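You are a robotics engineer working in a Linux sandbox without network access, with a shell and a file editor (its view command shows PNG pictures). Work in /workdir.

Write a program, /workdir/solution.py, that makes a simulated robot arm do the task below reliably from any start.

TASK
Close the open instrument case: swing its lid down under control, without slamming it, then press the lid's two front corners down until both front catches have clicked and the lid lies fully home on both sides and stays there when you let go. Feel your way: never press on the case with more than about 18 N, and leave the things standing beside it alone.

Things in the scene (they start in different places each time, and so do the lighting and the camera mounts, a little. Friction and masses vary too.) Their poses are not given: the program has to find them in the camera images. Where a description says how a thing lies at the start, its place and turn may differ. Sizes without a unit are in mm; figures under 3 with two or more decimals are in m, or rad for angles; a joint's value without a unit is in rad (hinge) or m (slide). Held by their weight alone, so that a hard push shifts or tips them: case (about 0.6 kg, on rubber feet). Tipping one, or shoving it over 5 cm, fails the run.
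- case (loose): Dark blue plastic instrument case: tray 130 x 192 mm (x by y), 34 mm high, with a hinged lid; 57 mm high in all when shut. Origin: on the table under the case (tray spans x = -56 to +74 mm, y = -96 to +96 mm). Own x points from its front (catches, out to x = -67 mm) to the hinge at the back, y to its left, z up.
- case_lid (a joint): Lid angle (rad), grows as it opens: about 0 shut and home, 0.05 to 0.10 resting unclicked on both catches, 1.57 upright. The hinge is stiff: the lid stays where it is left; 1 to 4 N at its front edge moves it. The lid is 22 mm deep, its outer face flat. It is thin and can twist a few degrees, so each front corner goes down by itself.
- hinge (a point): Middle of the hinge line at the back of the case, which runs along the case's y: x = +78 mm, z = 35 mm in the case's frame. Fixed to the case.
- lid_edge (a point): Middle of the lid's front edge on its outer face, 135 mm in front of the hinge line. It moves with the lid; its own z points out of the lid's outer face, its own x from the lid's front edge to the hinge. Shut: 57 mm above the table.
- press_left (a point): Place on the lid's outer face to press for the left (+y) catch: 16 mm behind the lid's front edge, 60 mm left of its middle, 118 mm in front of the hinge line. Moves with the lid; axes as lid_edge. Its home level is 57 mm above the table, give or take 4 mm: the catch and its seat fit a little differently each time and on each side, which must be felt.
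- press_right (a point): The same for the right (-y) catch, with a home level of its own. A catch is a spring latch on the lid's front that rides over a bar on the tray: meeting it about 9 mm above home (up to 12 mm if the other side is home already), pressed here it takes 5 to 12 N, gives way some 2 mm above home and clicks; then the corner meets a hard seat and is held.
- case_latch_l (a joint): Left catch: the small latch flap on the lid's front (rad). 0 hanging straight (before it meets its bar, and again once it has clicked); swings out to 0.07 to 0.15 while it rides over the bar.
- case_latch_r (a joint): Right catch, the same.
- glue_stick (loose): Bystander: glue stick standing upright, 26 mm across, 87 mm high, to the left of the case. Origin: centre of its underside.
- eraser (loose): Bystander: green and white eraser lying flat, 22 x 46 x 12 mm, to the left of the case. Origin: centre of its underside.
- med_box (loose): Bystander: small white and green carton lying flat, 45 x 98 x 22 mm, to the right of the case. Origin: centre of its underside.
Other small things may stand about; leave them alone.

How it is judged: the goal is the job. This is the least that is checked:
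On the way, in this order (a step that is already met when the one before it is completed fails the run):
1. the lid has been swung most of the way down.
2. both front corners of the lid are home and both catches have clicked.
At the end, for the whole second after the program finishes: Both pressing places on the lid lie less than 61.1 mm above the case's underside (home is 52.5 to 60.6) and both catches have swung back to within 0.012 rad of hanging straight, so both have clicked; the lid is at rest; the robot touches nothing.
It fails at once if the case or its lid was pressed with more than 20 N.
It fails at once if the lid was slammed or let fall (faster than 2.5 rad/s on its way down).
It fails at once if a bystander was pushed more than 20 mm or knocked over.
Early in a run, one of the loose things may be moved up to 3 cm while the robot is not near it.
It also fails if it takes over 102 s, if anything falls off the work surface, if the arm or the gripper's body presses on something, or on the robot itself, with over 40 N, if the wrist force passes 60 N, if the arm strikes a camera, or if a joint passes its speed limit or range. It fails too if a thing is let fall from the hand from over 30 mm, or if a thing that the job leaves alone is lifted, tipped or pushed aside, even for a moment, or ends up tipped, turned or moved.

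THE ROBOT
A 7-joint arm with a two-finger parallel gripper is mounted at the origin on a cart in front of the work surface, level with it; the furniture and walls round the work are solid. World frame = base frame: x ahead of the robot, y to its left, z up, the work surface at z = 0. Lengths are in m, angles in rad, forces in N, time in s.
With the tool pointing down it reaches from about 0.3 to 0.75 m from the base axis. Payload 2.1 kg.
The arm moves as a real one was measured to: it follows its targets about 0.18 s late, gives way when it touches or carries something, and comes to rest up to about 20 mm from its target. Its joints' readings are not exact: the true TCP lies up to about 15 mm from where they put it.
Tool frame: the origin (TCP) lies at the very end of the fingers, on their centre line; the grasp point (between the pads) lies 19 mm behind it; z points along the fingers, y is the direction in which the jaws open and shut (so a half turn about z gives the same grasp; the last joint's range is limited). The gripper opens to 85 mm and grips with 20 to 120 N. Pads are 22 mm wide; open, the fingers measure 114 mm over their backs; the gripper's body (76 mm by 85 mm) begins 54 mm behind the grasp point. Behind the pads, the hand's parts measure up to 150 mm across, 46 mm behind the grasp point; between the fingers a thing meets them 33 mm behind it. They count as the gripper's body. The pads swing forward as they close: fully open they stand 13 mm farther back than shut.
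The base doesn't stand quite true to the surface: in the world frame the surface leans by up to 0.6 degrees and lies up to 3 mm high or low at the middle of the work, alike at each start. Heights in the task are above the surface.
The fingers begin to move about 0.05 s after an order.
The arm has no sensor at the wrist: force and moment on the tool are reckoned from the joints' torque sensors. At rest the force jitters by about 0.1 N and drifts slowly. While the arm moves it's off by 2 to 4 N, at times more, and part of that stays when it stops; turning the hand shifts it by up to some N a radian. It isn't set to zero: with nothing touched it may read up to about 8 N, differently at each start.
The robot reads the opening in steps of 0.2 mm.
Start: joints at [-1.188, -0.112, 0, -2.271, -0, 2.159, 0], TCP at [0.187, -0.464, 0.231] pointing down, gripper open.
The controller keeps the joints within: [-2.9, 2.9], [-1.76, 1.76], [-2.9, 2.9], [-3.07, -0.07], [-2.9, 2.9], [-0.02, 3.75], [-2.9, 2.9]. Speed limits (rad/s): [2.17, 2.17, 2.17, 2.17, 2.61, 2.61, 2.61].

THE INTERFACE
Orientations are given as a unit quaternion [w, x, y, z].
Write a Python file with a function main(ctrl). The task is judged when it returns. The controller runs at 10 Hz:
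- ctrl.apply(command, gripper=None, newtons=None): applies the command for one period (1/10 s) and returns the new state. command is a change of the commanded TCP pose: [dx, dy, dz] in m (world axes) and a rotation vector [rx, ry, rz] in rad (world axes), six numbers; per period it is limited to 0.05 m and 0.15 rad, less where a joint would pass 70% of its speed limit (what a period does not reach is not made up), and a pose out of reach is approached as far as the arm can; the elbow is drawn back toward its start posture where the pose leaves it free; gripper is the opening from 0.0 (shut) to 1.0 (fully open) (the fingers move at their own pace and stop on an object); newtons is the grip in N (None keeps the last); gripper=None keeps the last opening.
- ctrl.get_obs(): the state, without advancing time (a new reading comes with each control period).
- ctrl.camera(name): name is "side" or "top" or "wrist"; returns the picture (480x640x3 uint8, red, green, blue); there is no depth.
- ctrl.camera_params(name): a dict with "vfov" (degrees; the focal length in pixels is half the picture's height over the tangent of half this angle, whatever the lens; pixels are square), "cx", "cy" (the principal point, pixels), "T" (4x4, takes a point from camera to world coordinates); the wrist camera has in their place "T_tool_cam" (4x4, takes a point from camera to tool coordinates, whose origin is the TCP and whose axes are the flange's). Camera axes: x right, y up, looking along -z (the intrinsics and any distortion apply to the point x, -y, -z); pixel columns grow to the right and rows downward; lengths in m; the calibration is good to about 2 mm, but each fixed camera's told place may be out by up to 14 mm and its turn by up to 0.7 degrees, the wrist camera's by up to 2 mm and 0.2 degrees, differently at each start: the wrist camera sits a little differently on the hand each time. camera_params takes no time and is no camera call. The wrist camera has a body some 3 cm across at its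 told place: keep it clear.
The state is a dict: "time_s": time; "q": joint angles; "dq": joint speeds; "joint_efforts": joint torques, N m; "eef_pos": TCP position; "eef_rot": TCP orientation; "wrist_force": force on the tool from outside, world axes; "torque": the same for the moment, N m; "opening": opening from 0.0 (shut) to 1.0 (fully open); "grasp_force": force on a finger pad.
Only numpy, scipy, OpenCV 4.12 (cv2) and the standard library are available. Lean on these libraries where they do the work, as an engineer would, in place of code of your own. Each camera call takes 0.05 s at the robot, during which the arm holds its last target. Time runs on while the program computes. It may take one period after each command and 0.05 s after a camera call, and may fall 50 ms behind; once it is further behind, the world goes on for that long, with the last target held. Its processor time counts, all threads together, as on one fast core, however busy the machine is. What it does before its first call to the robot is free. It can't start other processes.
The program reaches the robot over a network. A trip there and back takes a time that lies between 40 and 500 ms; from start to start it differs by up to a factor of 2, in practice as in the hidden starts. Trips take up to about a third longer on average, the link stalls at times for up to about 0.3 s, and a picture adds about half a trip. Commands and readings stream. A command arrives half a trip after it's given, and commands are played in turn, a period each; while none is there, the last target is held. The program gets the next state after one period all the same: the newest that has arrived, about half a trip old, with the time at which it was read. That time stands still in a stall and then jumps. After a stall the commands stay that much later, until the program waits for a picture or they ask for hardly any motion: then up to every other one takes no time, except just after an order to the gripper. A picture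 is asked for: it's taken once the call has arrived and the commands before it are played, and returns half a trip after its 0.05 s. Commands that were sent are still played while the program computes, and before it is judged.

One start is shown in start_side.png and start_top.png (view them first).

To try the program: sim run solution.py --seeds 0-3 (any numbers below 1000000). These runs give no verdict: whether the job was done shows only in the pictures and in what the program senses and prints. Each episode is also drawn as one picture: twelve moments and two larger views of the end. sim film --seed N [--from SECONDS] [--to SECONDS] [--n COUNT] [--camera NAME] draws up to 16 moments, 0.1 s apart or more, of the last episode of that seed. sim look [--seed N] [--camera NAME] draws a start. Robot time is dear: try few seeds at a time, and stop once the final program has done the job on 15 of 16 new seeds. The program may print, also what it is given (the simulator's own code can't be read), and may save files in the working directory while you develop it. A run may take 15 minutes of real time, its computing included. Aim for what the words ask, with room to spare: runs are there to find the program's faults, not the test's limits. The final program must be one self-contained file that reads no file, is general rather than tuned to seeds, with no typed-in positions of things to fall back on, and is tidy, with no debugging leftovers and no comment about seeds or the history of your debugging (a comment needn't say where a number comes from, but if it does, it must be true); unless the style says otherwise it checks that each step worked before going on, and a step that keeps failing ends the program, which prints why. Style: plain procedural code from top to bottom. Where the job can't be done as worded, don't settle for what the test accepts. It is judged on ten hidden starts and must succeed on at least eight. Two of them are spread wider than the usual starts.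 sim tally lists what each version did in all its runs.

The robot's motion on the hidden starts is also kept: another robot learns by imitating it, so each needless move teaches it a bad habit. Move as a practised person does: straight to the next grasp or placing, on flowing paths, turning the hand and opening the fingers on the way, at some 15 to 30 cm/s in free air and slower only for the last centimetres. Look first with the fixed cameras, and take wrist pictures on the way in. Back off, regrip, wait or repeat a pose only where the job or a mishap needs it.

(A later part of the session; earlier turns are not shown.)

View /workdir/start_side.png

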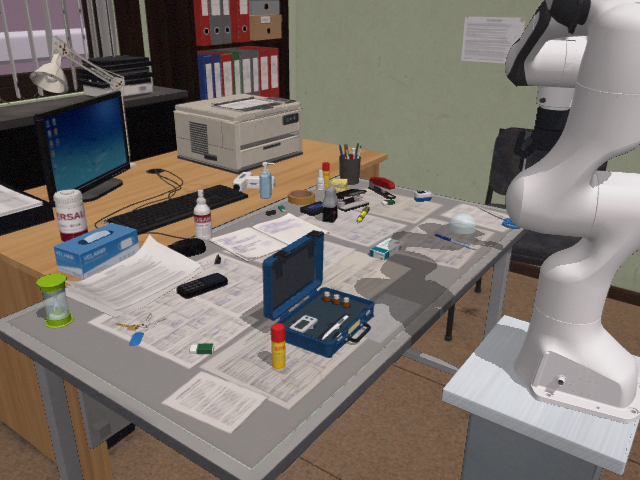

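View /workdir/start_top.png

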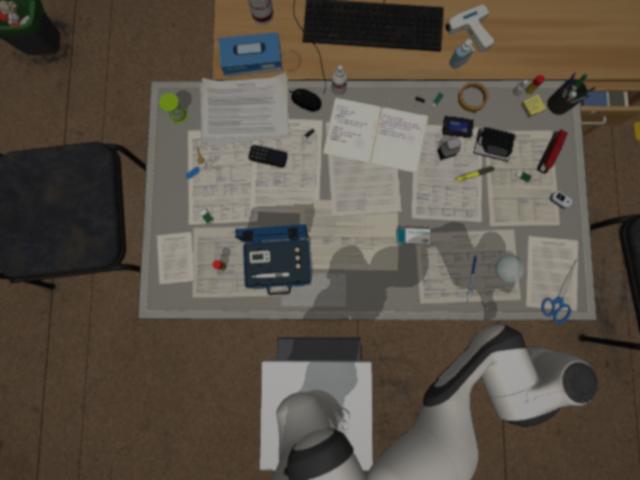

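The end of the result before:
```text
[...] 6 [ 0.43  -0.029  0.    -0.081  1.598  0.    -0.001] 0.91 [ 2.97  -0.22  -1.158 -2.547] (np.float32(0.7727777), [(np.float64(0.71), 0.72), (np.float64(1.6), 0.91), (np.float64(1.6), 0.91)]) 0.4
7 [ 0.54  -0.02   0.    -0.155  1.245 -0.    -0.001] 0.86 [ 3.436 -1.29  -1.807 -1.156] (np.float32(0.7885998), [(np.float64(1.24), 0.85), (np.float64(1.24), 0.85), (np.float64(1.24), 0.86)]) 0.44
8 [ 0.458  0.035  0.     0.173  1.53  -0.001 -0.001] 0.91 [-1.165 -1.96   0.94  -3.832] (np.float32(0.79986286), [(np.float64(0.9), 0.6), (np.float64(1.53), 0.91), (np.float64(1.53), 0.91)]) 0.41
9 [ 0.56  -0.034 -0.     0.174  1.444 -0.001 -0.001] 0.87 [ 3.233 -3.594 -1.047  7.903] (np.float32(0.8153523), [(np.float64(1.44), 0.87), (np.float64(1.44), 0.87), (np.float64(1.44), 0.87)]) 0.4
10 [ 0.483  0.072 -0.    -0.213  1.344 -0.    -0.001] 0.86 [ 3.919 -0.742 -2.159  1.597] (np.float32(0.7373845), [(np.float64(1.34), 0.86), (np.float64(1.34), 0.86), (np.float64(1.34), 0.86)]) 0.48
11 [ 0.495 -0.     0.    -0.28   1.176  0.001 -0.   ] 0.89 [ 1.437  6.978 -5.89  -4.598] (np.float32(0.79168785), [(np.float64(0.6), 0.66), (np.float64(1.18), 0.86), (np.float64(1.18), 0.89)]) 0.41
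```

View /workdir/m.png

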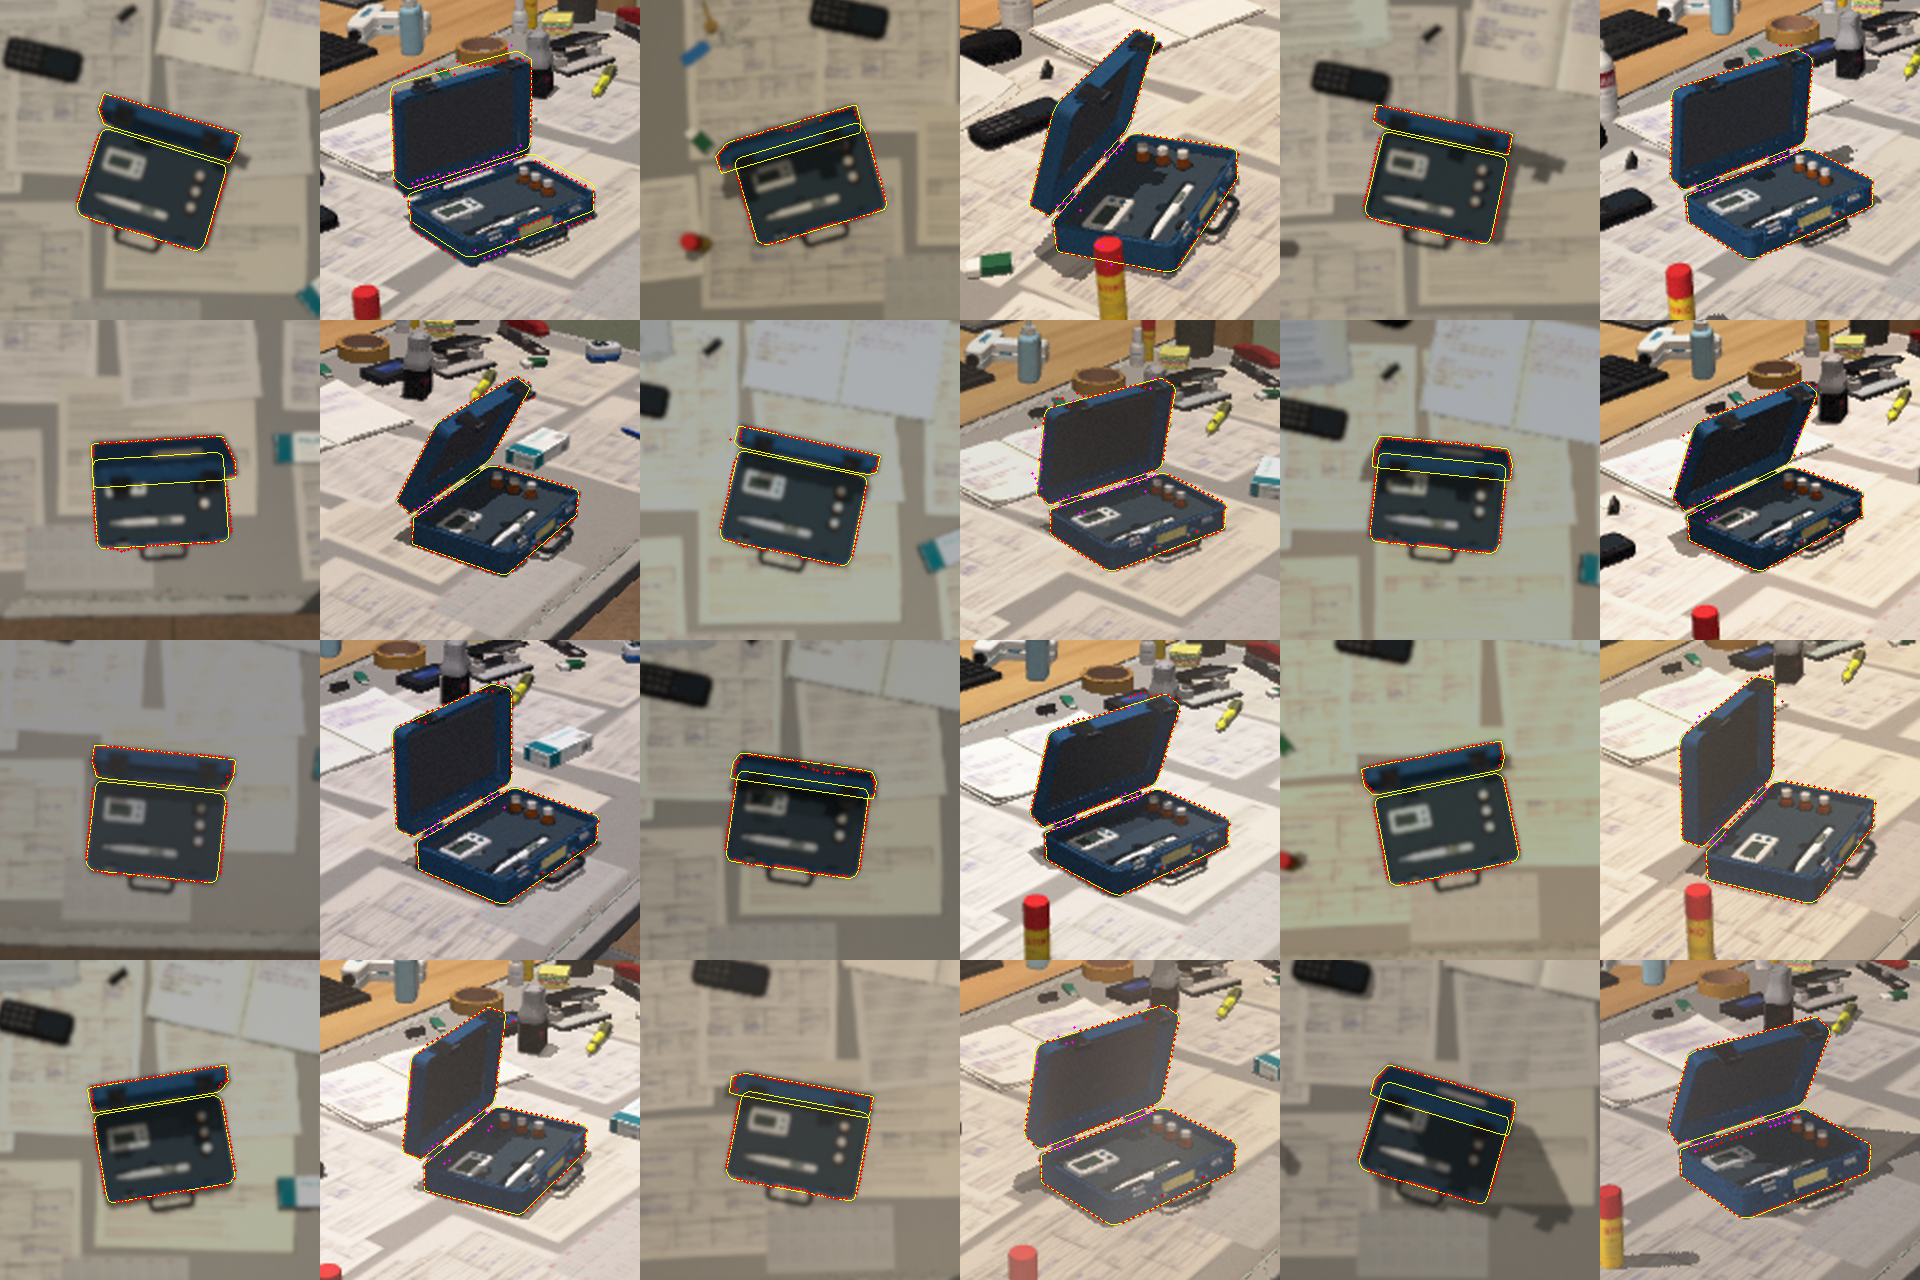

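```bash
cd /workdir; cat > rec.py <<'E'

import pickle as _pk, traceback as _tb
class _Rec:
    def __init__(s,c): s.c=c; s.log=[]; s.pics=[]; s.cmd=np.zeros(3); s.o0=c.get_obs()
    def apply(s,command,gripper=None,newtons=None):
        o=s.c.apply(command,gripper,newtons); s.cmd=s.cmd+np.array(command[:3]); s.log.append((s.cmd+s.o0["eef_pos"],np.array(command),o)); return o
    def get_obs(s): return s.c.get_obs()
    def camera(s,n):
        im=s.c.camera(n); s.pics.append((n,im,s.c.camera_params(n),s.c.get_obs(),len(s.log))); return im
    def camera_params(s,n): return s.c.camera_params(n)
_main=main
def main(ctrl):
    r=_Rec(ctrl)
    try: _main(r)
    except BaseException: print(_tb.format_exc())
    finally:
        name="/workdir/data/r_%d.pkl"%int(r.pics[0][1].astype(np.int64).sum())
        _pk.dump({"log":r.log,"pics":r.pics},open(name,"wb")); print("LOG",name)
E
cat > run.sh <<'E'
#!/bin/bash
# run.sh tag seeds files...
tag=$1; seeds=$2; shift 2
cat "$@" rec.py > dev.py
sim run dev.py --seeds $seeds | tee out_$tag.txt | grep -v "LOG "
awk -v t=$tag '/^seed/{s=$2+0} /LOG /{system("mv "$2" data/"t"_"s".pkl")}' out_$tag.txt
E
chmod +x run.sh
cat > p1.py <<'E'
def rot_of(o): return Rotation.from_quat(o["eef_rot"],scalar_first=True)
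def main(ctrl):
    vs=[]
    for c in("top","side"):
        p=ctrl.camera_params(c); vs.append(make_view(ctrl.camera(c),p,p["T"]))
    case,q=locate(*vs); print(case,q)
    o=ctrl.get_obs(); A={"p":o["eef_pos"].copy(),"r":rot_of(o)}
    def go(p,r,T,g=None):
        p0=A["p"].copy(); rv=(r*A["r"].inv()).as_rotvec(); n=int(T*10); s0=0
        for k in range(1,n+1):
            t=k/n; s=t*t*(3-2*t); ctrl.apply(np.r_[(p-p0)*(s-s0),rv*(s-s0)],g); s0=s
        A["p"]=p.copy(); A["r"]=r
    def hold(n):
        for _ in range(n): ctrl.apply(np.zeros(6))
    R=Rotation.from_euler("xyz",[np.pi,0,case[3]])
    h=case_to_world(case,lid_to_case(case[4],np.array([-0.115,0,0.022+0.04]))); h[2]=0.25
    go(h,R,2.8,0.0); ctrl.camera("wrist"); hold(3); ctrl.camera("wrist"); hold(10); ctrl.camera("wrist")
    go(h+[-0.1,0,0.03],R,1.5); hold(10); ctrl.camera("wrist")
    go(h+[-0.1,0,0.01],R,2); hold(10)
    go(h+[-0.1,0,-0.01],R,4); hold(10)
    go(h+[-0.1,0,0.01],R,2); hold(10)
    go(h+[-0.1,0.1,0.01],R,1); hold(10)
E
./run.sh a 0-1 vis.py p1.py
cat > show.py <<'E'
import pickle,sys,numpy as np
from scipy.spatial.transform import Rotation as R
np.set_printoptions(precision=1,suppress=True,linewidth=220,floatmode="fixed")
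d=pickle.load(open(f"data/{sys.argv[1]}.pkl","rb"))
a,b,st=(list(map(int,sys.argv[2:]))+[0,9999,1][len(sys.argv)-2:])
pics={}
for p in d["pics"]: pics.setdefault(p[4],[]).append(p)
for i,(c,u,o) in enumerate(d["log"]):
    if not a<=i<b: continue
    for p in pics.get(i,[]): print("   pic",p[0],p[3]["time_s"],p[3]["eef_pos"]*1000)
    if i%st==0: print(i,"%.2f"%o["time_s"],c*1000,o["eef_pos"]*1000,"e",(o["eef_pos"]-c)*1000,"F",o["wrist_force"],(R.from_quat(o["eef_rot"],scalar_first=True)*R.from_euler("x",np.pi)).as_euler("xyz",degrees=True))
E
python3 show.py a_0
```

```text
seed 0: ran (24.16 s, 0.51 s of it while the program computed)
  peaks (forces smoothed over 0.04 s; joint_speed as a share of its limit): {'wrist_N': 0.82, 'joint_speed': 0.32}
  printed:
    [ 5.53264853e-01 -6.88292567e-03 -3.12184624e-04 -2.93520945e-01
      1.50948769e+00  1.15997008e-04 -7.62830830e-04] 0.8560560206844237
seed 1: ran (24.05 s, 0.36 s of it while the program computed)
  peaks (forces smoothed over 0.04 s; joint_speed as a share of its limit): {'wrist_N': 1.09, 'joint_speed': 0.36}
  printed:
    [ 4.93723278e-01  2.08499803e-01  8.61846519e-05  2.74277920e-01
      1.23473512e+00  8.41719512e-04 -3.30380528e-04] 0.8802637286349277
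seed 0 drawn, picture: /workdir/pics/film_14_0.png
seed 1 drawn, picture: /workdir/pics/film_14_1.png
2 run
   pic top 0.2667 [ 186.3 -462.7  230.1]
   pic side 0.7167 [ 186.3 -462.7  230.1]
0 1.25 [ 188.2 -461.1  230.2] [ 186.3 -462.7  230.1] e [-1.8 -1.6 -0.1] F [ 1.9  1.3 -3.0] [  0.0   0.2 -68.1]
1 1.33 [ 193.5 -456.6  230.4] [ 186.3 -462.7  230.1] e [-7.2 -6.1 -0.3] F [ 1.9  1.4 -2.9] [ -0.0   0.2 -68.1]
2 1.46 [ 202.1 -449.3  230.7] [ 186.3 -462.7  230.1] e [-15.8 -13.4  -0.7] F [ 2.0  1.2 -3.1] [ -0.0   0.2 -68.1]
3 1.53 [ 213.7 -439.6  231.2] [ 186.3 -462.7  230.1] e [-27.4 -23.1  -1.1] F [ 1.9  1.3 -2.8] [ -0.0   0.2 -68.1]
4 1.63 [ 227.9 -427.5  231.8] [ 186.8 -462.3  229.9] e [-41.1 -34.8  -1.8] F [ 2.0  1.1 -2.9] [ -0.0   0.2 -68.0]
5 1.73 [ 244.6 -413.4  232.5] [ 190.3 -460.2  229.2] e [-54.3 -46.8  -3.2] F [ 0.9  1.7 -4.2] [ -0.0   0.3 -67.5]
6 1.85 [ 263.5 -397.5  233.2] [ 199.7 -454.5  227.7] e [-63.8 -57.1  -5.5] F [ 0.6  1.1 -3.5] [ -0.1   0.5 -66.3]
7 1.97 [ 284.2 -379.9  234.0] [ 214.2 -445.2  226.1] e [-70.1 -65.2  -7.9] F [ 0.9  2.7 -3.9] [ -0.2   0.7 -64.3]
8 2.03 [ 306.6 -361.0  234.9] [ 222.7 -439.1  225.8] e [-83.9 -78.0  -9.1] F [ 0.5  2.4 -4.0] [ -0.3   0.7 -63.4]
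9 2.15 [ 330.3 -341.0  235.9] [ 237.8 -427.5  226.2] e [-92.5 -86.5  -9.7] F [-1.0  2.3 -3.7] [ -0.3   0.7 -61.7]
10 2.25 [ 355.1 -320.0  236.9] [ 254.4 -414.3  227.1] e [-100.7  -94.3   -9.8] F [-1.5  1.1 -3.0] [ -0.2   0.7 -60.0]
11 2.37 [ 380.7 -298.4  237.9] [ 278.5 -394.9  228.5] e [-102.2  -96.5   -9.4] F [-1.3  0.6 -4.5] [ -0.1   0.5 -57.6]
12 2.43 [ 406.9 -276.3  239.0] [ 293.8 -382.2  229.4] e [-113.0 -105.9   -9.6] F [-1.2  2.2 -2.7] [ -0.1   0.5 -56.1]
13 2.56 [ 433.3 -254.0  240.1] [ 323.9 -356.6  230.8] e [-109.4 -102.6   -9.2] F [-0.3  1.7 -3.3] [ -0.1   0.3 -53.1]
14 2.63 [ 459.7 -231.7  241.1] [ 341.6 -339.7  231.0] e [-118.1 -108.1  -10.1] F [ 0.4  1.0 -3.4] [ -0.2   0.2 -51.2]
15 2.75 [ 485.9 -209.6  242.2] [ 367.6 -311.8  230.9] e [-118.3 -102.3  -11.3] F [-1.8  1.3 -3.4] [ -0.3   0.2 -48.2]
16 2.85 [ 511.5 -187.9  243.2] [ 389.9 -287.9  233.0] e [-121.6 -100.0  -10.2] F [-2.3  0.8 -4.0] [ -0.5  -0.1 -45.5]
17 2.92 [ 536.3 -167.0  244.2] [ 405.6 -272.2  235.4] e [-130.6 -105.3   -8.8] F [-2.4  3.3 -4.0] [ -0.5  -0.4 -43.8]
18 3.02 [ 560.0 -146.9  245.2] [ 432.9 -246.8  238.9] e [-127.1  -99.9   -6.3] F [-1.9  1.2 -4.0] [ -0.4  -0.9 -40.9]
19 3.16 [ 582.4 -128.0  246.1] [ 467.6 -215.1  241.4] e [-114.7  -87.1   -4.6] F [-2.6  1.8 -3.9] [  0.2  -1.2 -37.4]
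20 3.21 [ 603.1 -110.5  246.9] [ 480.4 -203.5  242.0] e [-122.7  -93.0   -4.9] F [-2.9  1.3 -4.0] [  0.4  -1.2 -36.1]
21 3.37 [622.0 -94.6 247.7] [ 519.1 -169.4  243.1] e [-102.9  -74.9   -4.5] F [-3.6  0.0 -3.9] [  0.5  -1.1 -32.0]
22 3.42 [638.7 -80.5 248.3] [ 532.9 -157.6  243.5] e [-105.8  -77.2   -4.9] F [-3.8  0.5 -4.1] [  0.5  -1.1 -30.5]
23 3.57 [652.9 -68.4 248.9] [ 564.9 -130.3  244.3] e [-88.0 -61.9  -4.6] F [-4.8  0.8 -3.1] [  0.5  -1.0 -27.0]
24 3.64 [664.5 -58.6 249.4] [ 580.8 -116.8  244.8] e [-83.7 -58.2  -4.6] F [-4.2  1.3 -4.7] [  0.5  -1.0 -25.3]
25 3.75 [673.1 -51.4 249.7] [602.2 -98.7 245.4] e [-70.8 -47.3  -4.4] F [-4.8  1.2 -5.1] [  0.6  -0.9 -23.0]
26 3.86 [678.4 -46.8 249.9] [621.6 -82.2 245.8] e [-56.9 -35.3  -4.2] F [-5.1  0.1 -3.2] [  0.6  -0.8 -21.0]
27 3.96 [680.3 -45.3 250.0] [637.2 -68.6 246.0] e [-43.1 -23.3  -4.0] F [-5.1  0.9 -2.9] [  0.8  -0.7 -19.4]
   pic wrist 4.4167 [675.7 -41.0 244.6]
28 4.50 [680.3 -45.3 250.0] [676.8 -41.2 244.6] e [-3.5  4.1 -5.4] F [-5.0 -0.0 -3.2] [  1.0  -0.3 -16.5]
29 4.62 [680.3 -45.3 250.0] [677.3 -42.3 245.1] e [-3.0  3.0 -4.9] F [-6.5  0.2 -3.3] [  1.0  -0.3 -16.6]
30 4.72 [680.3 -45.3 250.0] [677.4 -42.9 245.6] e [-2.9  2.4 -4.4] F [-5.9  0.7 -3.0] [  0.9  -0.3 -16.6]
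   pic wrist 5.1583 [678.0 -45.2 244.7]
31 5.25 [680.3 -45.3 250.0] [678.1 -45.1 244.7] e [-2.2  0.2 -5.3] F [-6.3 -0.4 -3.0] [  0.2  -0.5 -16.7]
32 5.36 [680.3 -45.3 250.0] [678.1 -45.2 244.8] e [-2.2  0.1 -5.2] F [-6.0  0.3 -2.9] [  0.1  -0.5 -16.7]
33 5.46 [680.3 -45.3 250.0] [678.2 -45.5 244.8] e [-2.1 -0.2 -5.2] F [-6.0 -0.3 -3.1] [  0.1  -0.5 -16.7]
34 5.52 [680.3 -45.3 250.0] [678.2 -45.8 244.8] e [-2.1 -0.5 -5.2] F [-5.6 -0.4 -3.4] [  0.1  -0.5 -16.7]
35 5.65 [680.3 -45.3 250.0] [678.3 -46.9 244.5] e [-2.0 -1.6 -5.5] F [-6.1  0.5 -3.6] [ -0.1  -0.6 -16.8]
36 5.76 [680.3 -45.3 250.0] [678.5 -47.5 244.3] e [-1.8 -2.2 -5.7] F [-4.9  0.7 -3.6] [ -0.4  -0.6 -16.8]
37 5.85 [680.3 -45.3 250.0] [678.6 -47.6 244.0] e [-1.7 -2.3 -6.0] F [-4.9  1.3 -4.0] [ -0.5  -0.6 -16.9]
38 5.93 [680.3 -45.3 250.0] [678.7 -47.5 243.9] e [-1.6 -2.2 -6.1] F [-4.7  0.7 -4.0] [ -0.5  -0.6 -17.0]
39 6.04 [680.3 -45.3 250.0] [678.9 -47.4 243.7] e [-1.4 -2.1 -6.3] F [-5.0  0.9 -3.7] [ -0.6  -0.6 -17.1]
40 6.12 [680.3 -45.3 250.0] [679.0 -47.4 243.6] e [-1.3 -2.1 -6.4] F [-4.9  1.4 -4.6] [ -0.6  -0.6 -17.2]
   pic wrist 6.5583 [679.5 -47.3 243.1]
41 6.67 [679.0 -45.3 250.4] [679.5 -47.2 243.1] e [ 0.5 -1.9 -7.3] F [-4.8  1.2 -3.5] [ -0.6  -0.6 -17.6]
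42 6.77 [675.4 -45.3 251.5] [679.6 -47.3 243.2] e [ 4.1 -2.0 -8.3] F [-5.0  1.3 -3.7] [ -0.6  -0.6 -17.6]
43 6.85 [669.9 -45.3 253.1] [679.6 -47.4 243.1] e [  9.7  -2.1 -10.0] F [-5.0  1.5 -3.8] [ -0.6  -0.6 -17.6]
44 6.95 [662.8 -45.3 255.3] [679.5 -47.5 243.0] e [ 16.8  -2.2 -12.2] F [-5.5  1.6 -3.2] [ -0.6  -0.6 -17.6]
45 7.07 [654.4 -45.3 257.8] [679.5 -47.5 242.8] e [ 25.1  -2.2 -14.9] F [-5.7  1.4 -3.8] [ -0.6  -0.5 -17.6]
46 7.15 [645.1 -45.3 260.6] [679.4 -47.4 242.9] e [ 34.3  -2.1 -17.6] F [-5.9  1.4 -3.6] [ -0.5  -0.5 -17.6]
47 7.23 [635.3 -45.3 263.5] [679.5 -47.4 243.9] e [ 44.2  -2.1 -19.6] F [-4.0  2.0 -4.4] [ -0.4  -0.6 -17.6]
48 7.37 [625.3 -45.3 266.5] [676.3 -47.4 246.5] e [ 51.0  -2.1 -20.0] F [-4.1  0.7 -3.8] [ -0.4  -0.6 -17.6]
49 7.45 [615.5 -45.3 269.4] [671.3 -47.5 248.5] e [ 55.8  -2.2 -20.9] F [-3.0 -1.0 -5.3] [ -0.4  -0.4 -17.6]
50 7.56 [606.2 -45.3 272.2] [662.3 -47.5 252.0] e [ 56.1  -2.2 -20.2] F [-4.0  1.4 -3.1] [ -0.4  -0.2 -17.6]
51 7.66 [597.8 -45.3 274.7] [652.4 -47.5 255.9] e [ 54.6  -2.2 -18.9] F [-3.5  0.7 -3.8] [ -0.5   0.1 -17.6]
52 7.77 [590.7 -45.3 276.9] [640.8 -47.5 260.3] e [ 50.1  -2.2 -16.6] F [-3.4  1.2 -4.0] [ -0.6   0.3 -17.6]
53 7.85 [585.2 -45.3 278.5] [631.6 -47.6 263.4] e [ 46.5  -2.3 -15.1] F [-3.4  0.5 -3.2] [ -0.7   0.5 -17.6]
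54 7.96 [581.6 -45.3 279.6] [620.2 -47.6 267.2] e [ 38.6  -2.4 -12.4] F [-6.0 -0.3 -3.2] [ -0.8   0.7 -17.6]
55 8.06 [580.3 -45.3 280.0] [610.6 -47.7 270.1] e [30.3 -2.5 -9.9] F [-3.5  0.7 -3.7] [ -0.9   0.7 -17.6]
56 8.17 [580.3 -45.3 280.0] [601.4 -47.9 272.8] e [21.1 -2.6 -7.2] F [-5.0  0.2 -3.7] [ -0.9   0.7 -17.6]
57 8.27 [580.3 -45.3 280.0] [594.3 -48.0 274.6] e [14.0 -2.7 -5.4] F [-5.5  0.6 -3.4] [ -0.9   0.7 -17.6]
58 8.36 [580.3 -45.3 280.0] [589.3 -48.0 275.9] e [ 9.0 -2.7 -4.1] F [-4.5 -0.4 -3.5] [ -1.0   0.7 -17.6]
59 8.46 [580.3 -45.3 280.0] [585.7 -48.1 276.7] e [ 5.4 -2.8 -3.3] F [-4.3  0.5 -3.3] [ -1.0   0.7 -17.6]
60 8.57 [580.3 -45.3 280.0] [583.9 -48.1 276.8] e [ 3.6 -2.8 -3.2] F [-4.2  1.2 -3.2] [ -1.0   0.7 -17.6]
61 8.66 [580.3 -45.3 280.0] [583.5 -48.1 276.4] e [ 3.2 -2.8 -3.6] F [-4.8  0.4 -3.7] [ -1.0   0.7 -17.6]
62 8.71 [580.3 -45.3 280.0] [583.4 -48.1 276.1] e [ 3.1 -2.8 -3.9] F [-4.6  0.5 -3.5] [ -1.0   0.7 -17.6]
63 8.82 [580.3 -45.3 280.0] [583.3 -48.1 275.7] e [ 3.0 -2.8 -4.3] F [-4.6  1.0 -3.8] [ -1.0   0.7 -17.6]
64 8.95 [580.3 -45.3 280.0] [583.3 -48.1 275.6] e [ 3.0 -2.9 -4.4] F [-4.6  0.9 -3.4] [ -1.0   0.7 -17.6]
65 9.05 [580.3 -45.3 280.0] [583.3 -48.2 275.6] e [ 3.0 -2.9 -4.4] F [-4.6  0.5 -3.6] [ -1.0   0.7 -17.6]
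   pic wrist 9.45 [583.3 -48.2 275.5]
66 9.58 [580.3 -45.3 279.9] [583.3 -48.2 275.5] e [ 3.0 -2.9 -4.3] F [-4.6  0.4 -3.3] [ -1.1   0.7 -17.6]
67 9.68 [580.3 -45.3 279.4] [583.3 -48.2 275.6] e [ 3.0 -2.9 -3.9] F [-4.6  0.2 -3.4] [ -1.1   0.7 -17.6]
68 9.78 [580.3 -45.3 278.8] [583.3 -48.2 275.5] e [ 3.0 -2.9 -3.2] F [-4.7 -0.0 -3.2] [ -1.1   0.7 -17.6]
69 9.85 [580.3 -45.3 277.9] [583.3 -48.2 275.6] e [ 3.0 -2.9 -2.4] F [-4.3  0.2 -3.0] [ -1.1   0.7 -17.6]
70 9.98 [580.3 -45.3 276.9] [583.3 -48.3 275.5] e [ 3.0 -3.0 -1.4] F [-4.6 -0.3 -3.0] [ -1.1   0.7 -17.6]
71 10.04 [580.3 -45.3 275.7] [583.3 -48.2 275.4] e [ 3.0 -3.0 -0.3] F [-5.2 -0.0 -3.0] [ -1.1   0.7 -17.6]
72 10.18 [580.3 -45.3 274.4] [583.3 -48.2 274.8] e [ 3.0 -2.9  0.4] F [-3.9  0.3 -2.8] [ -1.1   0.7 -17.6]
73 10.25 [580.3 -45.3 273.0] [583.2 -48.2 274.3] e [ 2.9 -2.9  1.4] F [-4.4  0.0 -2.9] [ -1.1   0.6 -17.6]
74 10.37 [580.3 -45.3 271.5] [583.0 -48.2 273.3] e [ 2.7 -2.9  1.8] F [-4.9 -0.1 -2.1] [ -1.1   0.6 -17.6]
75 10.47 [580.3 -45.3 270.0] [582.9 -48.2 272.3] e [ 2.6 -2.9  2.3] F [-4.0  1.3 -3.1] [ -1.1   0.6 -17.6]
76 10.57 [580.3 -45.3 268.5] [582.7 -48.2 271.1] e [ 2.4 -2.9  2.6] F [-5.0  0.8 -2.7] [ -1.1   0.6 -17.6]
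77 10.65 [580.3 -45.3 267.0] [582.5 -48.2 270.2] e [ 2.2 -2.9  3.2] F [-4.2  0.3 -2.4] [ -1.1   0.6 -17.6]
78 10.78 [580.3 -45.3 265.6] [582.2 -48.2 268.6] e [ 1.9 -2.9  3.0] F [-5.1  0.7 -1.8] [ -1.1   0.6 -17.6]
79 10.88 [580.3 -45.3 264.3] [582.0 -48.2 267.3] e [ 1.7 -2.9  3.0] F [-5.2  1.2 -1.6] [ -1.1   0.6 -17.6]
80 10.95 [580.3 -45.3 263.1] [581.8 -48.2 266.4] e [ 1.5 -2.9  3.3] F [-4.7  1.1 -3.6] [ -1.1   0.6 -17.6]
81 11.07 [580.3 -45.3 262.1] [581.5 -48.2 264.9] e [ 1.2 -2.9  2.8] F [-5.4  0.6 -4.0] [ -1.1   0.6 -17.6]
82 11.18 [580.3 -45.3 261.2] [581.3 -48.1 263.6] e [ 1.0 -2.9  2.4] F [-5.7 -0.1 -4.0] [ -1.1   0.5 -17.6]
83 11.27 [580.3 -45.3 260.6] [581.1 -48.1 262.5] e [ 0.8 -2.8  2.0] F [-6.5  0.2 -4.0] [ -1.1   0.5 -17.6]
84 11.38 [580.3 -45.3 260.1] [580.8 -48.1 261.3] e [ 0.5 -2.8  1.2] F [-6.4  0.7 -3.4] [ -1.1   0.5 -17.6]
85 11.47 [580.3 -45.3 260.0] [580.6 -48.1 260.5] e [ 0.3 -2.8  0.4] F [-5.4  0.6 -4.5] [ -1.1   0.5 -17.6]
86 11.58 [580.3 -45.3 260.0] [580.4 -48.1 259.6] e [ 0.1 -2.8 -0.4] F [-4.7  1.0 -3.7] [ -1.1   0.5 -17.6]
87 11.67 [580.3 -45.3 260.0] [580.3 -48.1 259.1] e [ 0.0 -2.8 -0.9] F [-5.2  0.7 -3.2] [ -1.1   0.5 -17.6]
88 11.75 [580.3 -45.3 260.0] [580.2 -48.1 258.7] e [-0.1 -2.8 -1.3] F [-4.5  0.3 -3.1] [ -1.1   0.5 -17.6]
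89 11.88 [580.3 -45.3 260.0] [580.1 -48.1 258.4] e [-0.2 -2.8 -1.7] F [-4.1  0.5 -3.5] [ -1.1   0.5 -17.6]
90 11.97 [580.3 -45.3 260.0] [580.1 -48.1 258.3] e [-0.2 -2.8 -1.7] F [-3.8  0.8 -3.6] [ -1.1   0.5 -17.6]
91 12.08 [580.3 -45.3 260.0] [580.1 -48.1 258.3] e [-0.2 -2.8 -1.7] F [-3.8  0.5 -3.4] [ -1.1   0.5 -17.6]
92 12.18 [580.3 -45.3 260.0] [580.1 -48.1 258.3] e [-0.1 -2.8 -1.7] F [-3.8  0.7 -3.6] [ -1.1   0.5 -17.6]
93 12.22 [580.3 -45.3 260.0] [580.1 -48.1 258.3] e [-0.2 -2.8 -1.7] F [-3.9  0.9 -3.6] [ -1.1   0.5 -17.6]
94 12.37 [580.3 -45.3 260.0] [580.1 -48.1 258.3] e [-0.2 -2.8 -1.7] F [-3.7  0.7 -3.5] [ -1.1   0.5 -17.6]
95 12.47 [580.3 -45.3 260.0] [580.1 -48.1 258.3] e [-0.2 -2.8 -1.7] F [-3.9  0.8 -3.3] [ -1.1   0.5 -17.6]
96 12.58 [580.3 -45.3 260.0] [580.1 -48.1 258.3] e [-0.2 -2.8 -1.7] F [-3.6  0.8 -3.5] [ -1.1   0.5 -17.6]
97 12.68 [580.3 -45.3 259.9] [580.1 -48.1 258.3] e [-0.1 -2.8 -1.5] F [-3.7  0.8 -3.6] [ -1.1   0.5 -17.6]
98 12.75 [580.3 -45.3 259.7] [580.1 -48.1 258.3] e [-0.2 -2.8 -1.4] F [-3.9  0.8 -3.4] [ -1.1   0.5 -17.6]
99 12.83 [580.3 -45.3 259.4] [580.1 -48.1 258.3] e [-0.2 -2.8 -1.1] F [-3.6  0.8 -3.4] [ -1.1   0.5 -17.6]
100 12.97 [580.3 -45.3 259.1] [580.2 -48.1 258.3] e [-0.1 -2.8 -0.9] F [-3.7  0.6 -3.3] [ -1.1   0.5 -17.6]
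101 13.05 [580.3 -45.3 258.8] [580.1 -48.1 258.3] e [-0.2 -2.8 -0.5] F [-3.5  0.7 -3.4] [ -1.1   0.5 -17.6]
102 13.18 [580.3 -45.3 258.4] [580.1 -48.1 258.2] e [-0.1 -2.8 -0.2] F [-3.7  0.9 -3.4] [ -1.1   0.5 -17.6]
103 13.27 [580.3 -45.3 257.9] [580.1 -48.1 258.0] e [-0.2 -2.8  0.1] F [-4.0  0.2 -3.6] [ -1.1   0.5 -17.6]
104 13.38 [580.3 -45.3 257.4] [580.1 -48.1 257.8] e [-0.2 -2.8  0.3] F [-4.6  0.3 -3.4] [ -1.1   0.5 -17.6]
105 13.44 [580.3 -45.3 256.9] [580.0 -48.1 257.6] e [-0.3 -2.8  0.7] F [-5.6  0.9 -3.3] [ -1.1   0.5 -17.6]
106 13.57 [580.3 -45.3 256.3] [580.0 -48.1 257.2] e [-0.3 -2.8  0.9] F [-5.3  0.5 -3.1] [ -1.1   0.5 -17.6]
107 13.66 [580.3 -45.3 255.7] [579.9 -48.1 256.9] e [-0.4 -2.8  1.2] F [-5.0 -0.2 -3.4] [ -1.1   0.5 -17.6]
108 13.78 [580.3 -45.3 255.0] [579.8 -48.1 256.4] e [-0.5 -2.8  1.4] F [-4.4  0.3 -3.4] [ -1.1   0.5 -17.6]
109 13.88 [580.3 -45.3 254.4] [579.7 -48.1 256.0] e [-0.6 -2.8  1.6] F [-4.9  1.2 -2.6] [ -1.1   0.5 -17.6]
110 13.97 [580.3 -45.3 253.7] [579.6 -48.1 255.5] e [-0.7 -2.8  1.9] F [-6.1  1.0 -2.6] [ -1.1   0.5 -17.6]
111 14.08 [580.3 -45.3 253.0] [579.5 -48.1 255.0] e [-0.8 -2.8  2.0] F [-5.5  1.3 -2.7] [ -1.1   0.5 -17.6]
112 14.17 [580.3 -45.3 252.2] [579.4 -48.1 254.6] e [-0.9 -2.8  2.3] F [-5.4  1.3 -2.4] [ -1.1   0.4 -17.6]
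113 14.28 [580.3 -45.3 251.5] [579.3 -48.1 254.0] e [-1.0 -2.8  2.5] F [-5.8  0.9 -2.7] [ -1.1   0.4 -17.6]
114 14.38 [580.3 -45.3 250.8] [579.2 -48.1 253.4] e [-1.1 -2.8  2.7] F [-5.5  0.7 -2.6] [ -1.1   0.4 -17.6]
115 14.45 [580.3 -45.3 250.0] [579.1 -48.0 253.0] e [-1.2 -2.7  3.0] F [-5.3 -0.0 -2.7] [ -1.1   0.4 -17.6]
116 14.56 [580.3 -45.3 249.3] [578.9 -48.0 252.4] e [-1.4 -2.7  3.1] F [-5.7 -0.4 -2.9] [ -1.1   0.4 -17.6]
117 14.68 [580.3 -45.3 248.5] [578.8 -48.0 251.6] e [-1.5 -2.7  3.1] F [-5.1  0.6 -4.1] [ -1.0   0.4 -17.6]
118 14.78 [580.3 -45.3 247.8] [578.7 -48.0 251.0] e [-1.6 -2.7  3.2] F [-4.8  0.5 -3.6] [ -1.0   0.4 -17.6]
119 14.88 [580.3 -45.3 247.0] [578.5 -48.0 250.4] e [-1.8 -2.7  3.4] F [-4.4 -0.2 -3.2] [ -1.0   0.4 -17.6]
120 14.95 [580.3 -45.3 246.3] [578.4 -48.0 249.9] e [-1.9 -2.7  3.6] F [-4.5  0.3 -3.5] [ -1.0   0.4 -17.6]
121 15.07 [580.3 -45.3 245.6] [578.3 -48.0 249.2] e [-2.0 -2.7  3.5] F [-5.1 -0.2 -2.6] [ -1.0   0.4 -17.6]
122 15.18 [580.3 -45.3 245.0] [578.2 -48.0 248.5] e [-2.1 -2.7  3.5] F [-5.8 -0.2 -2.4] [ -1.0   0.4 -17.6]
123 15.28 [580.3 -45.3 244.3] [578.2 -48.0 247.7] e [-2.1 -2.7  3.4] F [-5.0 -0.4 -2.6] [ -1.0   0.4 -17.6]
124 15.38 [580.3 -45.3 243.7] [578.2 -48.0 247.0] e [-2.1 -2.7  3.3] F [-5.7 -0.8 -3.3] [ -1.0   0.4 -17.6]
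125 15.48 [580.3 -45.3 243.1] [578.2 -48.0 246.2] e [-2.1 -2.7  3.1] F [-6.3 -0.1 -3.0] [ -1.0   0.4 -17.6]
126 15.58 [580.3 -45.3 242.6] [578.2 -48.0 245.6] e [-2.1 -2.7  3.0] F [-4.8 -0.6 -3.5] [ -1.0   0.4 -17.6]
127 15.68 [580.3 -45.3 242.1] [578.2 -48.0 244.9] e [-2.1 -2.7  2.8] F [-3.7  0.2 -3.5] [ -1.0   0.4 -17.6]
128 15.78 [580.3 -45.3 241.6] [578.2 -48.0 244.2] e [-2.1 -2.7  2.6] F [-3.8  0.9 -3.8] [ -1.0   0.4 -17.6]
129 15.84 [580.3 -45.3 241.2] [578.2 -48.0 243.9] e [-2.1 -2.7  2.7] F [-5.0  0.7 -3.5] [ -1.0   0.4 -17.6]
130 15.95 [580.3 -45.3 240.9] [578.2 -48.0 243.3] e [-2.1 -2.7  2.4] F [-5.0  1.8 -3.3] [ -1.0   0.4 -17.6]
131 16.08 [580.3 -45.3 240.6] [578.2 -48.0 242.6] e [-2.1 -2.7  2.0] F [-4.8  1.6 -3.3] [ -1.0   0.4 -17.6]
132 16.18 [580.3 -45.3 240.3] [578.2 -48.0 242.1] e [-2.1 -2.7  1.8] F [-5.0  1.4 -3.4] [ -1.0   0.4 -17.6]
133 16.26 [580.3 -45.3 240.1] [578.2 -48.0 241.8] e [-2.1 -2.7  1.6] F [-5.3  1.3 -2.5] [ -1.0   0.4 -17.6]
134 16.38 [580.3 -45.3 240.0] [578.2 -48.0 241.3] e [-2.1 -2.7  1.3] F [-6.0  1.0 -2.6] [ -1.0   0.4 -17.6]
135 16.48 [580.3 -45.3 240.0] [578.2 -48.0 241.0] e [-2.1 -2.7  1.0] F [-4.9  1.4 -3.0] [ -1.0   0.4 -17.6]
136 16.57 [580.3 -45.3 240.0] [578.2 -48.0 240.7] e [-2.1 -2.7  0.7] F [-4.7  1.1 -3.2] [ -1.0   0.4 -17.6]
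137 16.68 [580.3 -45.3 240.0] [578.1 -48.0 240.5] e [-2.1 -2.7  0.5] F [-5.3  1.5 -3.5] [ -1.0   0.4 -17.6]
138 16.76 [580.3 -45.3 240.0] [578.2 -48.0 240.4] e [-2.1 -2.7  0.4] F [-5.3  1.7 -3.6] [ -1.0   0.4 -17.6]
139 16.86 [580.3 -45.3 240.0] [578.1 -48.0 240.3] e [-2.2 -2.7  0.3] F [-5.0  1.4 -3.6] [ -1.0   0.4 -17.6]
140 16.97 [580.3 -45.3 240.0] [578.1 -48.0 240.3] e [-2.2 -2.7  0.3] F [-5.0  1.0 -3.7] [ -1.0   0.4 -17.6]
141 17.07 [580.3 -45.3 240.0] [578.1 -48.0 240.3] e [-2.2 -2.7  0.3] F [-5.0  1.4 -3.6] [ -1.0   0.4 -17.6]
142 17.18 [580.3 -45.3 240.0] [578.1 -48.0 240.3] e [-2.2 -2.7  0.3] F [-4.9  1.1 -3.5] [ -1.0   0.4 -17.6]
143 17.28 [580.3 -45.3 240.0] [578.1 -48.0 240.3] e [-2.2 -2.7  0.3] F [-4.9  1.3 -3.5] [ -1.0   0.4 -17.6]
144 17.38 [580.3 -45.3 240.0] [578.1 -48.0 240.3] e [-2.2 -2.7  0.3] F [-4.8  1.0 -3.6] [ -1.0   0.4 -17.6]
145 17.48 [580.3 -45.3 240.0] [578.1 -48.0 240.3] e [-2.2 -2.7  0.3] F [-5.0  1.0 -3.8] [ -1.0   0.4 -17.6]
146 17.57 [580.3 -45.3 240.1] [578.1 -48.0 240.3] e [-2.2 -2.7  0.1] F [-5.0  1.0 -3.9] [ -1.0   0.4 -17.6]
147 17.65 [580.3 -45.3 240.6] [578.1 -48.0 240.3] e [-2.2 -2.7 -0.3] F [-5.0  0.8 -3.9] [ -1.0   0.4 -17.6]
148 17.75 [580.3 -45.3 241.2] [578.1 -48.0 240.3] e [-2.2 -2.7 -0.9] F [-5.0  1.0 -3.8] [ -1.0   0.4 -17.6]
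149 17.84 [580.3 -45.3 242.1] [578.1 -48.0 240.3] e [-2.2 -2.7 -1.8] F [-5.1  1.1 -3.7] [ -1.0   0.4 -17.6]
150 17.98 [580.3 -45.3 243.1] [578.1 -48.0 240.3] e [-2.2 -2.7 -2.8] F [-5.1  1.1 -3.6] [ -1.0   0.4 -17.6]
151 18.06 [580.3 -45.3 244.3] [578.1 -48.0 240.3] e [-2.2 -2.7 -4.0] F [-4.9  0.9 -3.9] [ -1.0   0.4 -17.6]
152 18.17 [580.3 -45.3 245.6] [578.1 -48.0 240.3] e [-2.2 -2.7 -5.4] F [-4.9  1.2 -3.6] [ -1.0   0.4 -17.6]
153 18.28 [580.3 -45.3 247.0] [578.1 -48.0 240.3] e [-2.1 -2.7 -6.7] F [-4.8  1.0 -3.9] [ -1.0   0.4 -17.6]
154 18.38 [580.3 -45.3 248.5] [578.1 -48.0 240.3] e [-2.2 -2.7 -8.2] F [-5.1  1.0 -3.6] [ -1.0   0.4 -17.6]
155 18.48 [580.3 -45.3 250.0] [578.1 -48.0 240.3] e [-2.2 -2.7 -9.7] F [-4.8  0.9 -3.6] [ -1.0   0.4 -17.6]
156 18.58 [580.3 -45.3 251.5] [578.1 -48.0 240.3] e [ -2.2  -2.7 -11.2] F [-4.8  0.8 -3.6] [ -1.0   0.4 -17.6]
157 18.68 [580.3 -45.3 253.0] [578.1 -48.0 240.3] e [ -2.1  -2.7 -12.6] F [-5.0  1.0 -3.6] [ -1.0   0.4 -17.6]
158 18.77 [580.3 -45.3 254.4] [578.1 -48.0 240.3] e [ -2.2  -2.7 -14.1] F [-5.1  0.9 -3.8] [ -1.0   0.4 -17.6]
159 18.86 [580.3 -45.3 255.7] [578.2 -48.0 240.4] e [ -2.1  -2.7 -15.3] F [-4.8  0.6 -3.7] [ -1.0   0.4 -17.6]
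160 18.98 [580.3 -45.3 256.9] [578.8 -48.0 241.3] e [ -1.5  -2.7 -15.6] F [-4.5 -0.3 -4.3] [ -1.0   0.3 -17.6]
161 19.08 [580.3 -45.3 257.9] [579.4 -48.1 242.6] e [ -0.9  -2.8 -15.3] F [-4.0 -0.1 -3.6] [ -1.0   0.1 -17.6]
162 19.13 [580.3 -45.3 258.8] [579.8 -48.1 243.3] e [ -0.5  -2.8 -15.5] F [-4.0  0.9 -4.1] [ -1.0   0.0 -17.6]
163 19.26 [580.3 -45.3 259.4] [580.6 -48.2 245.1] e [  0.3  -2.9 -14.3] F [-4.7  1.4 -4.1] [ -0.9  -0.1 -17.6]
164 19.38 [580.3 -45.3 259.9] [581.2 -48.2 246.6] e [  0.9  -2.9 -13.2] F [-6.4  0.2 -5.7] [ -0.9  -0.3 -17.6]
165 19.47 [580.3 -45.3 260.0] [581.6 -48.3 247.7] e [  1.3  -3.0 -12.3] F [-5.0  0.7 -4.2] [ -0.9  -0.4 -17.6]
166 19.56 [580.3 -45.3 260.0] [582.0 -48.3 248.5] e [  1.7  -3.0 -11.5] F [-3.5  1.6 -3.5] [ -0.8  -0.5 -17.6]
167 19.68 [580.3 -45.3 260.0] [582.4 -48.3 249.4] e [  2.1  -3.0 -10.6] F [-4.9  1.7 -2.9] [ -0.8  -0.6 -17.6]
168 19.77 [580.3 -45.3 260.0] [582.6 -48.3 249.9] e [  2.3  -3.0 -10.1] F [-4.6  1.4 -3.0] [ -0.8  -0.6 -17.6]
169 19.87 [580.3 -45.3 260.0] [582.7 -48.3 250.3] e [ 2.4 -3.0 -9.8] F [-4.9  0.8 -3.4] [ -0.8  -0.6 -17.6]
170 19.97 [580.3 -45.3 260.0] [582.7 -48.3 250.4] e [ 2.4 -3.0 -9.6] F [-4.8  1.1 -3.0] [ -0.8  -0.7 -17.6]
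171 20.05 [580.3 -45.3 260.0] [582.7 -48.3 250.4] e [ 2.4 -3.0 -9.6] F [-5.0  1.2 -3.2] [ -0.8  -0.7 -17.6]
172 20.18 [580.3 -45.3 260.0] [582.7 -48.3 250.4] e [ 2.4 -3.0 -9.6] F [-4.7  1.3 -3.2] [ -0.8  -0.7 -17.6]
173 20.28 [580.3 -45.3 260.0] [582.7 -48.3 250.5] e [ 2.4 -3.0 -9.5] F [-5.0  1.1 -3.1] [ -0.8  -0.7 -17.6]
174 20.38 [580.3 -45.3 260.0] [582.7 -48.3 250.4] e [ 2.4 -3.0 -9.6] F [-4.8  1.1 -3.2] [ -0.8  -0.7 -17.6]
175 20.46 [580.3 -45.3 260.0] [582.7 -48.3 250.5] e [ 2.4 -3.0 -9.6] F [-4.7  1.2 -3.2] [ -0.8  -0.7 -17.6]
176 20.52 [580.3 -42.5 260.0] [582.7 -48.3 250.4] e [ 2.4 -5.8 -9.6] F [-4.6  1.2 -3.1] [ -0.8  -0.7 -17.6]
177 20.68 [580.3 -34.9 260.0] [582.7 -48.3 250.4] e [  2.4 -13.5  -9.6] F [-4.6  1.1 -3.1] [ -0.8  -0.7 -17.6]
178 20.77 [580.3 -23.7 260.0] [582.7 -48.3 250.5] e [  2.4 -24.7  -9.5] F [-4.7  1.2 -3.3] [ -0.8  -0.7 -17.6]
179 20.88 [580.3 -10.1 260.0] [582.7 -48.2 250.4] e [  2.4 -38.1  -9.6] F [-4.8  0.9 -3.4] [ -0.8  -0.6 -17.6]
180 20.98 [580.3   4.7 260.0] [582.8 -46.4 250.4] e [  2.5 -51.1  -9.6] F [-5.6  0.0 -2.9] [ -0.8  -0.6 -17.5]
181 21.03 [580.3  19.5 260.0] [582.9 -44.4 250.4] e [  2.6 -63.9  -9.6] F [-4.5 -0.0 -4.2] [ -0.7  -0.6 -17.3]
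182 21.18 [580.3  33.1 260.0] [583.6 -32.5 250.6] e [  3.3 -65.6  -9.4] F [-5.9 -0.6 -2.8] [ -0.5  -0.6 -16.3]
183 21.27 [580.3  44.3 260.0] [584.0 -22.3 250.7] e [  3.7 -66.6  -9.3] F [-4.4 -0.8 -3.9] [ -0.5  -0.6 -15.9]
184 21.36 [580.3  51.9 260.0] [584.3  -8.7 250.9] e [  4.0 -60.6  -9.1] F [-4.8 -0.4 -1.5] [ -0.4  -0.6 -15.7]
185 21.47 [580.3  54.7 260.0] [584.3   8.9 250.9] e [  4.0 -45.8  -9.1] F [-5.8 -1.0 -4.6] [ -0.3  -0.5 -15.6]
186 21.57 [580.3  54.7 260.0] [583.9  24.4 251.0] e [  3.6 -30.3  -9.0] F [-5.1 -0.1 -4.6] [ -0.3  -0.5 -15.5]
187 21.68 [580.3  54.7 260.0] [583.1  39.3 251.0] e [  2.8 -15.4  -9.0] F [-4.9  0.0 -3.3] [ -0.2  -0.5 -15.5]
188 21.78 [580.3  54.7 260.0] [582.4  48.0 251.0] e [ 2.1 -6.7 -9.0] F [-4.4  1.5 -3.3] [ -0.2  -0.5 -15.5]
189 21.88 [580.3  54.7 260.0] [582.1  52.1 251.0] e [ 1.8 -2.6 -9.0] F [-5.2 -0.2 -2.2] [ -0.1  -0.5 -15.5]
190 21.98 [580.3  54.7 260.0] [582.0  52.7 251.0] e [ 1.7 -2.0 -9.0] F [-5.5 -0.7 -2.4] [ -0.1  -0.5 -15.5]
191 22.07 [580.3  54.7 260.0] [582.1  52.7 251.1] e [ 1.8 -2.0 -8.9] F [-5.5 -0.5 -2.5] [ -0.1  -0.5 -15.5]
192 22.15 [580.3  54.7 260.0] [582.1  52.7 251.1] e [ 1.8 -2.0 -8.9] F [-5.7 -0.3 -2.6] [ -0.1  -0.5 -15.5]
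193 22.15 [580.3  54.7 260.0] [582.1  52.7 251.1] e [ 1.8 -2.0 -8.9] F [-5.7 -0.3 -2.6] [ -0.1  -0.5 -15.5]
194 22.34 [580.3  54.7 260.0] [582.1  52.7 251.1] e [ 1.8 -2.0 -8.9] F [-5.3 -0.1 -2.8] [ -0.1  -0.5 -15.5]
195 22.48 [580.3  54.7 260.0] [582.1  52.6 251.1] e [ 1.8 -2.1 -8.9] F [-5.5 -0.1 -2.8] [ -0.1  -0.5 -15.5]
```

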